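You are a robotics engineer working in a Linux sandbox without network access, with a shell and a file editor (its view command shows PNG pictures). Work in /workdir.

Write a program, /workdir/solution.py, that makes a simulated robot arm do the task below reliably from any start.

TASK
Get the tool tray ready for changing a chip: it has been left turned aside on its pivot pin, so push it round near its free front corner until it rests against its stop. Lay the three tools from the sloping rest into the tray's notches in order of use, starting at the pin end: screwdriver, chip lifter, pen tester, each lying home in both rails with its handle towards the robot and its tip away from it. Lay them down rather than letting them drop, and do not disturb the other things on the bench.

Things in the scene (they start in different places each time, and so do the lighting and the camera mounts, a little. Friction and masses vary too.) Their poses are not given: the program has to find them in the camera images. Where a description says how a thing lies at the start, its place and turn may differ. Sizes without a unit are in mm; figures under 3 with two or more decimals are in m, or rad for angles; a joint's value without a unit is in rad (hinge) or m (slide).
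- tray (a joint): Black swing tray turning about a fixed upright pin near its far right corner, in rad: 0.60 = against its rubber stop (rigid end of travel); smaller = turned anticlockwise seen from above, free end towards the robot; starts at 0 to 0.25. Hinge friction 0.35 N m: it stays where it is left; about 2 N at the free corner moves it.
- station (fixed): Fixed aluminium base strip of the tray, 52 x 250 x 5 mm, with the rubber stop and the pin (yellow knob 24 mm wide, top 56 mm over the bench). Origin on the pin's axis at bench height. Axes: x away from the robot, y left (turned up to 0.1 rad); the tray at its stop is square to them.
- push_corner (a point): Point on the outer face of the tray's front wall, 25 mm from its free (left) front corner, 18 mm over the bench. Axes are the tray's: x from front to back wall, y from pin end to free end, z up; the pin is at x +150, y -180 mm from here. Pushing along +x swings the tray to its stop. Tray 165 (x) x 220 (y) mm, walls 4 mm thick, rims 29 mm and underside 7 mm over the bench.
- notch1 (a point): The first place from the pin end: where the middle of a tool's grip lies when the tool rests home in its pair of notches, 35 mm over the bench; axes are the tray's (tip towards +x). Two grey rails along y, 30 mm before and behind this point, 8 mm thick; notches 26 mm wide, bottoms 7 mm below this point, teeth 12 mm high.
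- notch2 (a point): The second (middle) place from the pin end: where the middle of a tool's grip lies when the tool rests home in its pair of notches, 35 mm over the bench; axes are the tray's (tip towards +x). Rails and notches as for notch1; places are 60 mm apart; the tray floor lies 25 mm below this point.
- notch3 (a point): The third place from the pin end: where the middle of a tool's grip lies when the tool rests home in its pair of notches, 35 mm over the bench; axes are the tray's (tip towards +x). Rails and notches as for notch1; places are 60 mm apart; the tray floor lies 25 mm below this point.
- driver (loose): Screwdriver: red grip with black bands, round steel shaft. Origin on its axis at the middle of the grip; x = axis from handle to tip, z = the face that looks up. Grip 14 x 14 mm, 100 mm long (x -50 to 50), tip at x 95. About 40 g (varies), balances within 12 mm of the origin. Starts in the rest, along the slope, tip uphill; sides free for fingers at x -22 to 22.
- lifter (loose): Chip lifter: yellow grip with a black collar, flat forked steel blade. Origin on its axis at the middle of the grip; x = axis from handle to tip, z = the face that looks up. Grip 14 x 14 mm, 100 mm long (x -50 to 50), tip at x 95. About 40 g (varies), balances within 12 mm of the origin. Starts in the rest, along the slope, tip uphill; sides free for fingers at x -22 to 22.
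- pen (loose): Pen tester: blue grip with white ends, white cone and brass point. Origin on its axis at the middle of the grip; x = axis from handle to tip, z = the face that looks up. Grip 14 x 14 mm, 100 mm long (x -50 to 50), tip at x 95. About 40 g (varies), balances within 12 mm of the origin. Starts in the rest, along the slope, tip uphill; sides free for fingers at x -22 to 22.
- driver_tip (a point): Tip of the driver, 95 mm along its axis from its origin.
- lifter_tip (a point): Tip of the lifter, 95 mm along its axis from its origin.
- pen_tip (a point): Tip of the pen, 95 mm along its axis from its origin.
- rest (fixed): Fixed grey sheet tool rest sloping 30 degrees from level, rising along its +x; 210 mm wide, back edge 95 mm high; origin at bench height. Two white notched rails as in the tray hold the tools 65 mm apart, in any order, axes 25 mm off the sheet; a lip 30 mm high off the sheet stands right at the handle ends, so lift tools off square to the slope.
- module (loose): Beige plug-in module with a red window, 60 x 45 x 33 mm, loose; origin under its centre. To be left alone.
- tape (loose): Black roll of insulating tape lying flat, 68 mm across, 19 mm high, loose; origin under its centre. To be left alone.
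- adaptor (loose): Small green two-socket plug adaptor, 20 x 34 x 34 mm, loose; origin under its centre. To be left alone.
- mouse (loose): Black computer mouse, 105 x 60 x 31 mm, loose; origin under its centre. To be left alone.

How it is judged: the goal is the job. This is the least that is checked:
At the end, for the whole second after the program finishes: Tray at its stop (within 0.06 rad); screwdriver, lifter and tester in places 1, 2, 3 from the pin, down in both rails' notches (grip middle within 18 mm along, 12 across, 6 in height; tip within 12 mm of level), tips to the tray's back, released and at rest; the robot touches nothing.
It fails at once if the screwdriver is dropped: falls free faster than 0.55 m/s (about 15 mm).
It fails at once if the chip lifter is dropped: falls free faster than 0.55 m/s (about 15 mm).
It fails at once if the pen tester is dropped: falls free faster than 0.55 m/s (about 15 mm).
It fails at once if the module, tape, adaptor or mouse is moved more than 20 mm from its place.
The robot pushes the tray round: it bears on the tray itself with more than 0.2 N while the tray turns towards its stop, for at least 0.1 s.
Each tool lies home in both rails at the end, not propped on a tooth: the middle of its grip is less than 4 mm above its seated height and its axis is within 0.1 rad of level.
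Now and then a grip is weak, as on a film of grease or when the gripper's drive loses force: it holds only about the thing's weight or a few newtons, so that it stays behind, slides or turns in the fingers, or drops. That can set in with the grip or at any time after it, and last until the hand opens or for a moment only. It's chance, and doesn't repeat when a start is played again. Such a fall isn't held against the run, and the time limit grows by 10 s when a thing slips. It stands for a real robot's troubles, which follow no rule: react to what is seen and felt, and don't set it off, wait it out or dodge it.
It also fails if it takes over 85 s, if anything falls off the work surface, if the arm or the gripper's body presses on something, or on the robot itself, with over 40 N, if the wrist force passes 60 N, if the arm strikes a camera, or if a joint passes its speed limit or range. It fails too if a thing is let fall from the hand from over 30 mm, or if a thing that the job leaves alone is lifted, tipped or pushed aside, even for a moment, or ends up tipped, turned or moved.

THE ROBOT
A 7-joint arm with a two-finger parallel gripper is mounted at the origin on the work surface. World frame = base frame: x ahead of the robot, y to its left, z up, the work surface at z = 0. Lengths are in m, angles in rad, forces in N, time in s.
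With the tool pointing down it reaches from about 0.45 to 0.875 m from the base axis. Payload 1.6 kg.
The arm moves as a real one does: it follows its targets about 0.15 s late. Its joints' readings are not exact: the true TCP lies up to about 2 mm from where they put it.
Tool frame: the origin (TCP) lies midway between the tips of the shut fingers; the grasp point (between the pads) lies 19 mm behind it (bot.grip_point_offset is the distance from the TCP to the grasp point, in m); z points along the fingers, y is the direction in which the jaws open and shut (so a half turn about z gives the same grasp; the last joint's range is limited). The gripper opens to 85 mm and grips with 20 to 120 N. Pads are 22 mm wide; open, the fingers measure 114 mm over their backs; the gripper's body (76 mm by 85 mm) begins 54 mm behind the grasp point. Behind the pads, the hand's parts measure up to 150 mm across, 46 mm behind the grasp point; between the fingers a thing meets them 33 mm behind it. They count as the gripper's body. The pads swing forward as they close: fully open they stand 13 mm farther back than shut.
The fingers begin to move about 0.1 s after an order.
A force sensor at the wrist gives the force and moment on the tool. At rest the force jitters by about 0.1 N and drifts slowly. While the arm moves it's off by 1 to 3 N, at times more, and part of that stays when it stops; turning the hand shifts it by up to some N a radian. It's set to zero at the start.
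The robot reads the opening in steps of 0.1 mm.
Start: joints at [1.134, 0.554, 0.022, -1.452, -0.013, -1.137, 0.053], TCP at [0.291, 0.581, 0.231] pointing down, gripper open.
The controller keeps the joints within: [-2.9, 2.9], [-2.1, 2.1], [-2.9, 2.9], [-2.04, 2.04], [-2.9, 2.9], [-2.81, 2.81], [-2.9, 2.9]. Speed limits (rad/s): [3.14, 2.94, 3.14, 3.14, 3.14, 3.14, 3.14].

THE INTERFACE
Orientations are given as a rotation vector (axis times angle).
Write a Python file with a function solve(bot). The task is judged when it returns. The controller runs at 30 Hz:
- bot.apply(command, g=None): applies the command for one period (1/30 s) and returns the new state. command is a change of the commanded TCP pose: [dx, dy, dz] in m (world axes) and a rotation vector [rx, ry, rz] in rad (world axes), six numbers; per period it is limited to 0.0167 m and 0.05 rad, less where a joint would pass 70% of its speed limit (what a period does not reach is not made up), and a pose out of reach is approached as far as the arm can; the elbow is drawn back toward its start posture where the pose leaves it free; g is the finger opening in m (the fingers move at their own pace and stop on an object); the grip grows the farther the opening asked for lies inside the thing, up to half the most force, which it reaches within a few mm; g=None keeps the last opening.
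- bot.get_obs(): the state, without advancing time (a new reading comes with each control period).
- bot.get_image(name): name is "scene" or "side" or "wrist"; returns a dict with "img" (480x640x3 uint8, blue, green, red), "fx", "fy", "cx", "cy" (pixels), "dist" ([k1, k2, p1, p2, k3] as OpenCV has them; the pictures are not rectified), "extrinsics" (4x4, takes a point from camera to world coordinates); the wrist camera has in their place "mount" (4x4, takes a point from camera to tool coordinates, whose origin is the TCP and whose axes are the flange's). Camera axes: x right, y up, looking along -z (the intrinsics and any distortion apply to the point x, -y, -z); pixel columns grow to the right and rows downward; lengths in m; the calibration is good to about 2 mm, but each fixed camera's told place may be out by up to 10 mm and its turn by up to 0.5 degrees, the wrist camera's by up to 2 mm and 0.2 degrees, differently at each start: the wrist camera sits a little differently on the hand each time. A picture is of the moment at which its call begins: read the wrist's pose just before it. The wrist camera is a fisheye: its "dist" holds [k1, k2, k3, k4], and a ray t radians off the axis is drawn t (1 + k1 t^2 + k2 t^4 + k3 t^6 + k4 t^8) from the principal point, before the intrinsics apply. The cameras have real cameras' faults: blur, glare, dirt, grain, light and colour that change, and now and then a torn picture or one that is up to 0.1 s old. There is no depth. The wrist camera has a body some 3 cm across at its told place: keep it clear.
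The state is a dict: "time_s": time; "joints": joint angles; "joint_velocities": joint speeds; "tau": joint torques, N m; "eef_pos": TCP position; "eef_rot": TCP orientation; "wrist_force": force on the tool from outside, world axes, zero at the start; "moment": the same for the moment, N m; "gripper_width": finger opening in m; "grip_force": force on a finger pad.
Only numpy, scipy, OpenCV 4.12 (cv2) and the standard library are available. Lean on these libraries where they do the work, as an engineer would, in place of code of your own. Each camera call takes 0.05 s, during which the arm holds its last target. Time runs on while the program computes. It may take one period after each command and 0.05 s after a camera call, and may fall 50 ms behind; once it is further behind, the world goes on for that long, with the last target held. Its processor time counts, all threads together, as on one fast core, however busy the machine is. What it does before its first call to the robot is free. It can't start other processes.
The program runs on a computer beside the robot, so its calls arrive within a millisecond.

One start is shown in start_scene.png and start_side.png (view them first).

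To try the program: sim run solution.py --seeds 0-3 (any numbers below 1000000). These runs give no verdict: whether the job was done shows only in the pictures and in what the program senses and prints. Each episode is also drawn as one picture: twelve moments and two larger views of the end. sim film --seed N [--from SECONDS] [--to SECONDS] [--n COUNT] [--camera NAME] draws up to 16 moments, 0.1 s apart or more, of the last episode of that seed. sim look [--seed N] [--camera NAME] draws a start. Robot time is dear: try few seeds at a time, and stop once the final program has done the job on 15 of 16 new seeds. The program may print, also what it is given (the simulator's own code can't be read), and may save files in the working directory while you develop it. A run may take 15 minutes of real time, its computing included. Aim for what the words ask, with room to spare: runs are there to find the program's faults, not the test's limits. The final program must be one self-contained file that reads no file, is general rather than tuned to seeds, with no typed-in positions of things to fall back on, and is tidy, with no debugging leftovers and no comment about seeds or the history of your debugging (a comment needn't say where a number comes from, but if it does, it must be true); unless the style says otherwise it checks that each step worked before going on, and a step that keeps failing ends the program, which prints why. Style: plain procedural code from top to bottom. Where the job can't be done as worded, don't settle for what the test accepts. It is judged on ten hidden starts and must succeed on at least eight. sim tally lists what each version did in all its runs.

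View /workdir/start_scene.png

View /workdir/start_side.png

```bash
cd /workdir; ls -la; sim --help; nproc; python3 -c "import cv2,scipy,numpy;print(cv2.__version__,scipy.__version__,numpy.__version__)"; python3 -c "import matplotlib"
```

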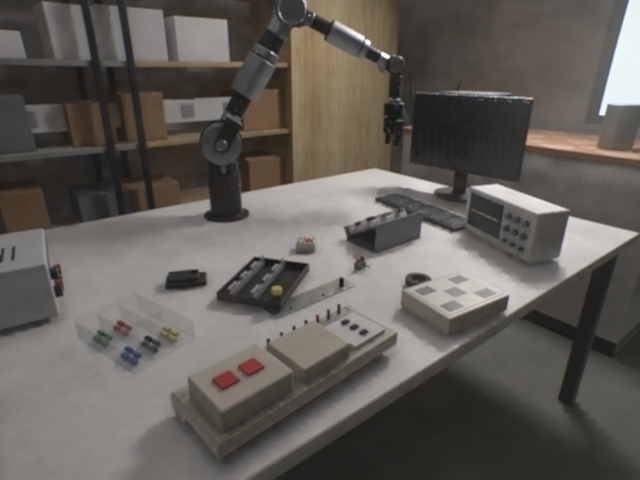

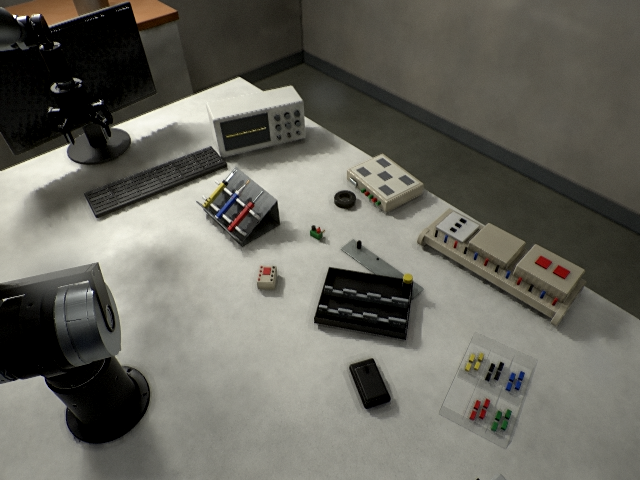

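```text
total 748
drwxr-xr-x  3 agent agent   4096 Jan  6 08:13 .
drwxr-xr-x 23 root  root    4096 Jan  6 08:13 ..
drwxr-xr-x  2 agent agent   4096 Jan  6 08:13 pics
-rw-r--r--  1 agent agent 317687 Jan  1  1970 start_scene.png
-rw-r--r--  1 agent agent 430959 Jan  1  1970 start_side.png
usage: sim [-h] {run,look,film,tally} ...

positional arguments:
  {run,look,film,tally}

options:
  -h, --help            show this help message and exit
4
4.12.0 1.16.1 2.3.5
Traceback (most recent call last):
  File "<string>", line 1, in <module>
    import matplotlib
ModuleNotFoundError: No module named 'matplotlib'
```

```bash
cd /workdir; sim run --help; sim look --help; sim film --help; for s in 1 2 3; do sim look --seed $s --camera side; done; sim look --seed 1 --camera wrist; ls pics
```

```text
usage: sim run [-h] [--seeds SEEDS] [--film] program

positional arguments:
  program

options:
  -h, --help     show this help message and exit
  --seeds SEEDS
  --film
usage: sim look [-h] [--seed SEED] [--camera CAMERA]

options:
  -h, --help       show this help message and exit
  --seed SEED
  --camera CAMERA
usage: sim film [-h] [--seed SEED] [--from START] [--to STOP] [--n N]
                [--camera CAMERA]

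options:
  -h, --help       show this help message and exit
  --seed SEED
  --from START
  --to STOP
  --n N
  --camera CAMERA
picture: /workdir/pics/look_1.png
picture: /workdir/pics/look_2.png
picture: /workdir/pics/look_3.png
picture: /workdir/pics/look_4.png
look_1.png
look_2.png
look_3.png
look_4.png
```

```bash
cd /workdir; python3 -c "
import cv2,numpy as np
a=[cv2.imread(f'pics/look_{i}.png') for i in (1,2,3,4)]
print([x.shape for x in a])
cv2.imwrite('m.png',np.vstack([np.hstack(a[:2]),np.hstack(a[2:])]))"
```

View /workdir/m.png

```text
[(480, 640, 3), (480, 640, 3), (480, 640, 3), (480, 640, 3)]
```

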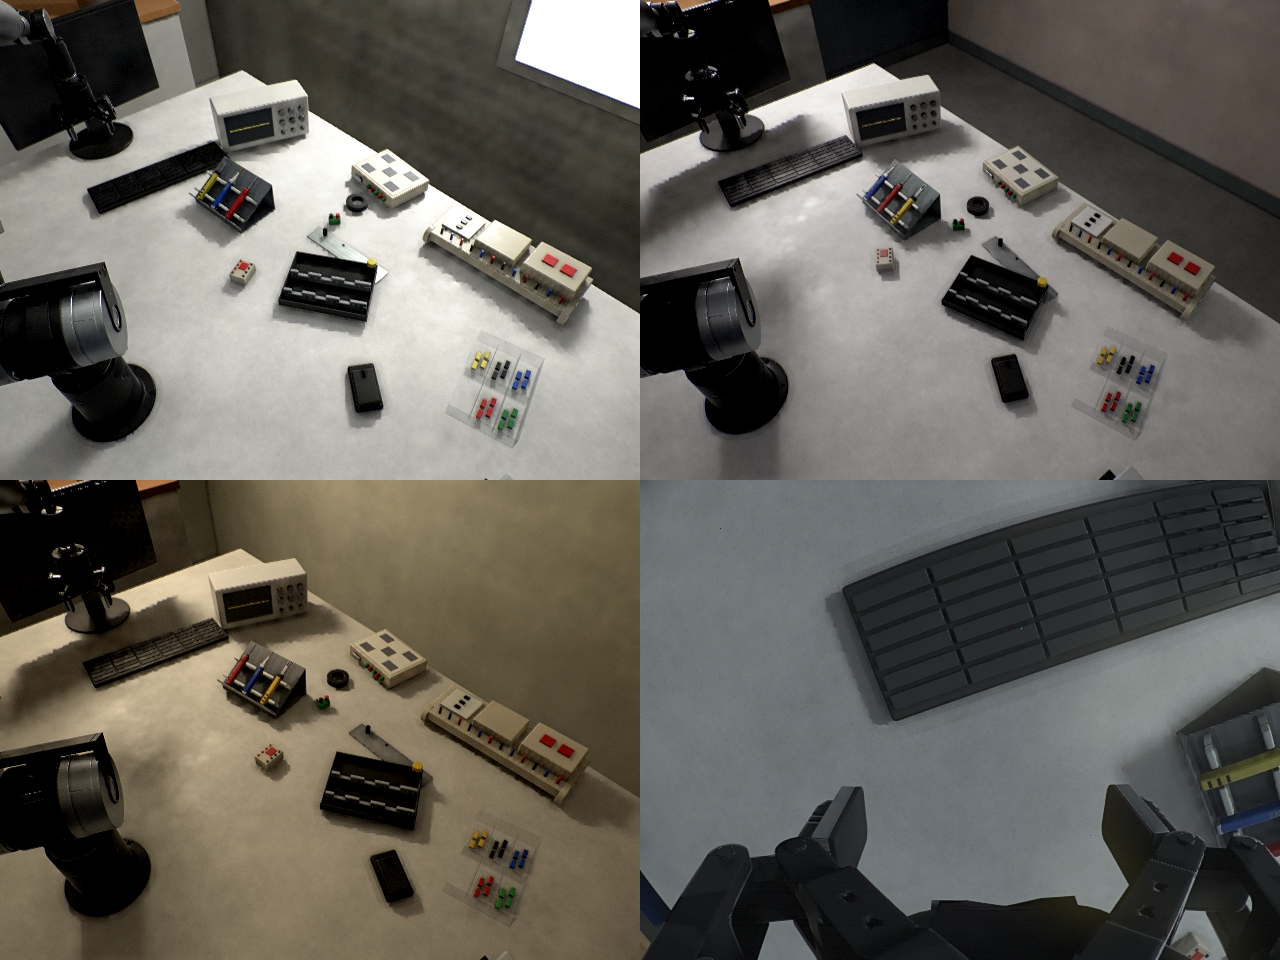

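```bash
cd /workdir; mkdir -p d; cat > p0.py <<'E'
import numpy as np, pickle
def solve(bot):
    np.set_printoptions(precision=4,suppress=True)
    o=bot.get_obs(); print(o, bot.grip_point_offset, [a for a in dir(bot) if a[0]!='_'])
    D={}
    for n in ('scene','side','wrist'):
        im=bot.get_image(n); D[n]=im
        print(n,{k:v for k,v in im.items() if k!='img'})
    pickle.dump((o,D),open('d/p0.pkl','wb'))
E
sim run p0.py --seeds 0
```

```text
seed 0: ran (1.45 s)
  peaks (forces smoothed over 0.04 s; joint_speed as a share of its limit): {'wrist_N': 0.02, 'joint_speed': 0.0}
  printed:
    {'time_s': 0.0, 'joints': array([ 1.1342,  0.5537,  0.0225, -1.4515, -0.0129, -1.1366,  0.0528]), 'joint_velocities': array([-0.0007, -0.0003, -0.0006,  0.0003,  0.0001,  0.0007,  0.0005]), 'tau': array([ -0.006 , -45.5928,  -1.6493,  14.2866,  -0.5337,  -0.0104,
             0.0061]), 'eef_pos': array([0.2913, 0.5811, 0.2312]), 'eef_rot': array([-2.6732, -1.6502,  0.0002]), 'wrist_force': array([0., 0., 0.]), 'moment': array([-0.0014, -0.0009, -0.0022]), 'grip_force': 0.0, 'gripper_width': 0.085347} 0.0187 ['MotionError', 'apply', 'get_image', 'get_obs', 'grip_point_offset']
    scene {'fx': 426.15999999999997, 'fy': 426.15999999999997, 'cx': 319.5, 'cy': 239.5, 'dist': array([-0.05,  0.06,  0.  ,  0.  ,  0.  ]), 'extrinsics': array([[ 0.6205, -0.3051,  0.7224,  1.4152],
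           [ 0.7842,  0.2365, -0.5737, -0.6865],
           [ 0.0042,  0.9225,  0.386 ,  0.5448],
           [ 0.    ,  0.    ,  0.    ,  1.    ]])}
    side {'fx': 462.02, 'fy': 462.15999999999997, 'cx': 323.15333333333336, 'cy': 241.62666666666667, 'dist': array([ 0.0059, -0.0444, -0.0001, -0.0001,  0.03  ]), 'extrinsics': array([[ 0.7668,  0.465 , -0.4424,  0.0708],
           [-0.6418,  0.5579, -0.5262, -0.6384],
           [ 0.0021,  0.6874,  0.7262,  0.9276],
           [ 0.    ,  0.    ,  0.    ,  1.    ]])}
    wrist {'fx': 419.3, 'fy': 419.0, 'cx': 319.5, 'cy': 239.5, 'dist': array([-0.012,  0.   ,  0.   ,  0.   ]), 'mount': array([[ 0.0001,  0.963 ,  0.2695,  0.0696],
           [ 1.    , -0.    , -0.0002, -0.0106],
           [-0.0002,  0.2695, -0.963 , -0.1418],
           [ 0.    ,  0.    ,  0.    ,  1.    ]])}
1 run
```

```bash
cd /workdir; cat > t0.py <<'E'
import numpy as np, pickle, cv2
o,D=pickle.load(open('d/p0.pkl','rb'))
c=D['side']
K=np.array([[c['fx'],0,c['cx']],[0,c['fy'],c['cy']],[0,0,1]])
def bp(u,v,z):
    p=cv2.undistortPoints(np.array([[[u,v]]],float),K,c['dist'])[0,0]
    T=c['extrinsics']; d=T[:3,:3]@[p[0],-p[1],-1]
    return (T[:3,3]+d*(z-T[2,3])/d[2]).round(3)
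for n,a in dict(knob=(408,277,.056),stop=(359,241,.03),fl=(314,320,.029),fr=(406,335,.029),bl=(329,268,.029),red=(241,215,.06),blue=(228,204,.06),yel=(214,194,.06),mod=(267,274,.03),ad=(317,232,.02),mouse=(370,383,.02),tape=(345,198,.02),osc=(225,155,0),mon=(160,95,.13)).items(): print(n,bp(*a))
cv2.imwrite('m.png',cv2.resize(c['img'][140:420,170:470],None,fx=4,fy=4,interpolation=cv2.INTER_CUBIC))
E
python3 t0.py
```

View /workdir/m.png

```text
knob [ 0.684 -0.229  0.056]
stop [ 0.693 -0.048  0.03 ]
fl [ 0.442 -0.165  0.029]
fr [ 0.576 -0.328  0.029]
bl [ 0.57  -0.068  0.029]
red [0.491 0.211 0.06 ]
blue [0.488 0.272 0.06 ]
yel [0.48  0.334 0.06 ]
mod [0.438 0.016 0.03 ]
ad [0.634 0.058 0.02 ]
mouse [ 0.437 -0.357  0.02 ]
tape [0.788 0.114 0.02 ]
osc [0.64  0.552 0.   ]
mon [0.571 0.819 0.13 ]
```

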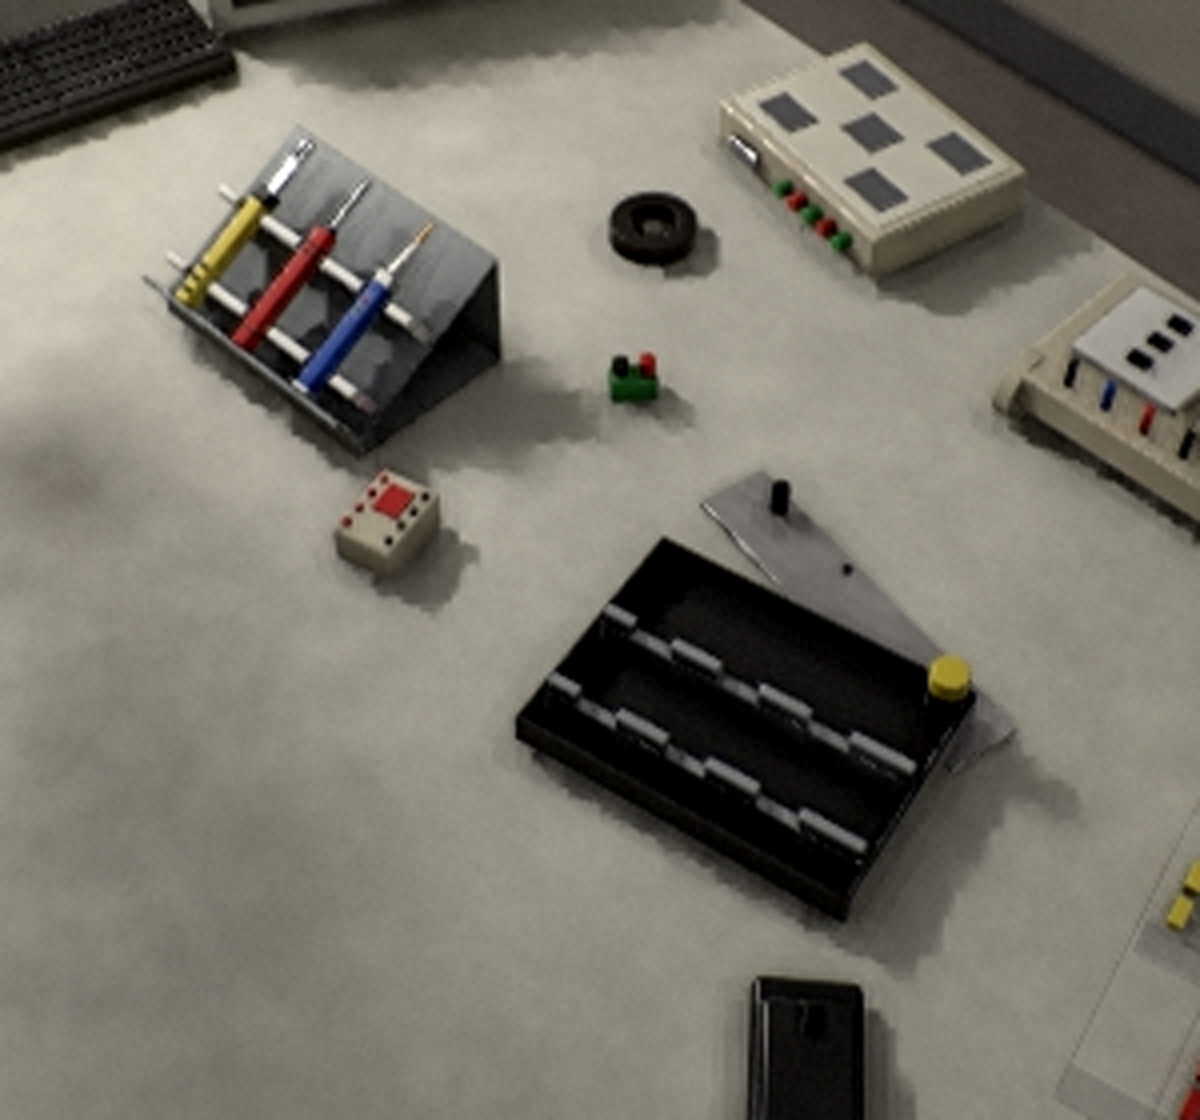

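```bash
cd /workdir; cat > p1.py <<'E'
import numpy as np, pickle
from scipy.spatial.transform import Rotation as Rot
LOG=[];IM=[]
def hand(yaw,tilt=0):
    return Rot.from_euler('ZY',[yaw,-tilt])*Rot.from_euler('x',np.pi)
def solve(bot):
    np.set_printoptions(precision=4,suppress=True)
    o=bot.get_obs(); S=dict(p=o['eef_pos'].copy(),R=Rot.from_rotvec(o['eef_rot']))
    def move(p,R,g=None,v=0.3,w=0.9):
        p=np.array(p); dp=p-S['p']; dr=(R*S['R'].inv()).as_rotvec()
        T=max(np.linalg.norm(dp)/v,np.linalg.norm(dr)/w,0.3)*1.5; n=int(T*30)+1
        s=np.linspace(0,1,n+1); s=s*s*(3-2*s)
        for d in np.diff(s): LOG.append(bot.apply(np.r_[dp*d,dr*d],g))
        for i in range(12): LOG.append(bot.apply(np.zeros(6),g))
        S['p']=p;S['R']=R;o=LOG[-1]
        print(round(o['time_s'],1),p,o['eef_pos']-p,(Rot.from_rotvec(o['eef_rot'])*R.inv()).as_rotvec(),o['joints'],o['wrist_force'])
    def snap(n='wrist'):
        o=bot.get_obs(); IM.append((n,o,bot.get_image(n)))
    snap('side');snap('scene')
    move([.48,.27,.23],hand(0));snap()
    move([.48,.27,.15],hand(0));snap()
    move([.49-.05,.27,.06+.087],hand(0,.5236),.045);snap()
    move([.49-.025,.27,.075+.043],hand(0,.5236),.045);snap()
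    move([.49-.05,.27,.2],hand(0,.3));
    move([.55,-.17,.22],hand(0),.085);snap();snap('side')
    move([.55,-.17,.13],hand(0));snap()
    move([.55,-.17,.13],hand(.5),0);snap()
    move([.60,-.10,.13],hand(0),0);snap()
    pickle.dump((LOG,IM),open('d/p1.pkl','wb'))
E
sim run p1.py --seeds 0; python3 -c "
import cv2,numpy as np,pickle
L,I=pickle.load(open('d/p1.pkl','rb'))
a=[i[2]['img'] for i in I if i[0]=='wrist']
cv2.imwrite('m.png',np.vstack([np.hstack(a[:2]),np.hstack(a[2:4])]));a=a[4:]
cv2.imwrite('m2.png',np.vstack([np.hstack(a[:2]),np.hstack(a[2:4])]))"
```

View /workdir/m.png

View /workdir/m2.png

```text
seed 0: ran (14.12 s)
  peaks (forces smoothed over 0.04 s; joint_speed as a share of its limit): {'wrist_N': 1.44, 'joint_speed': 0.66}
  printed:
    2.4 [0.48 0.27 0.23] [ 0.      0.0007 -0.0002] [0.0002 0.0003 0.0004] [ 0.7401  0.4414 -0.2435 -1.6765  0.1202 -1.0385  0.4577] [ 0.4834 -0.6103 -0.5534]
    3.3 [0.48 0.27 0.15] [0.0002 0.0003 0.0005] [ 0.0009 -0.0006 -0.0003] [ 0.6961  0.5216 -0.1854 -1.7683  0.1219 -0.8618  0.4559] [ 1.0515 -0.907  -0.1344]
    4.6 [0.44  0.27  0.147] [ 0.0013 -0.0002 -0.001 ] [ 0.0005  0.0299 -0.0001] [ 1.4547  0.6948 -0.9008 -2.0384  0.6589 -0.3034  0.1852] [ 0.7966 -0.7369  0.4823]
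    5.5 [0.465 0.27  0.118] [ 0.0015 -0.0004 -0.0006] [ 0.      0.0284 -0.0008] [ 1.3297  0.7189 -0.7933 -2.0207  0.6851 -0.239   0.1305] [ 0.8472 -0.7678  0.6486]
    6.5 [0.44 0.27 0.2 ] [ 0.0012 -0.0001 -0.0018] [-0.0015  0.0286 -0.0003] [ 1.3627  0.6173 -0.9296 -1.8591  0.525  -0.7055  0.2161] [ 0.8852 -0.6516  0.3099]
    9.2 [ 0.55 -0.17  0.22] [ 0.0017  0.0004 -0.0005] [-0.      0.0285  0.0008] [ 0.0524  0.5772 -0.4559 -1.5519  0.2618 -1.1023 -0.4651] [ 0.6411 -0.9271 -0.1107]
    10.1 [ 0.55 -0.17  0.13] [ 0.0018 -0.0003 -0.0001] [-0.0005  0.0275 -0.0004] [-0.0335  0.6409 -0.3199 -1.6592  0.2303 -0.9059 -0.441 ] [ 0.9446 -0.7099  0.0566]
    11.4 [ 0.55 -0.17  0.13] [ 0.0014 -0.0002 -0.001 ] [-0.014   0.0252  0.0002] [-0.1516  0.5855 -0.1284 -1.7122  0.0665 -0.8696 -0.803 ] [ 0.2311 -0.2847 -0.4103]
    12.8 [ 0.6  -0.1   0.13] [ 0.0018  0.0002 -0.0011] [-0.0001  0.0286  0.0004] [-0.0083  0.6483 -0.1659 -1.6003  0.1193 -0.9315 -0.2154] [ 0.9308 -0.5954 -0.0766]
seed 0 drawn, picture: /workdir/pics/film_2_0.png
1 run
```

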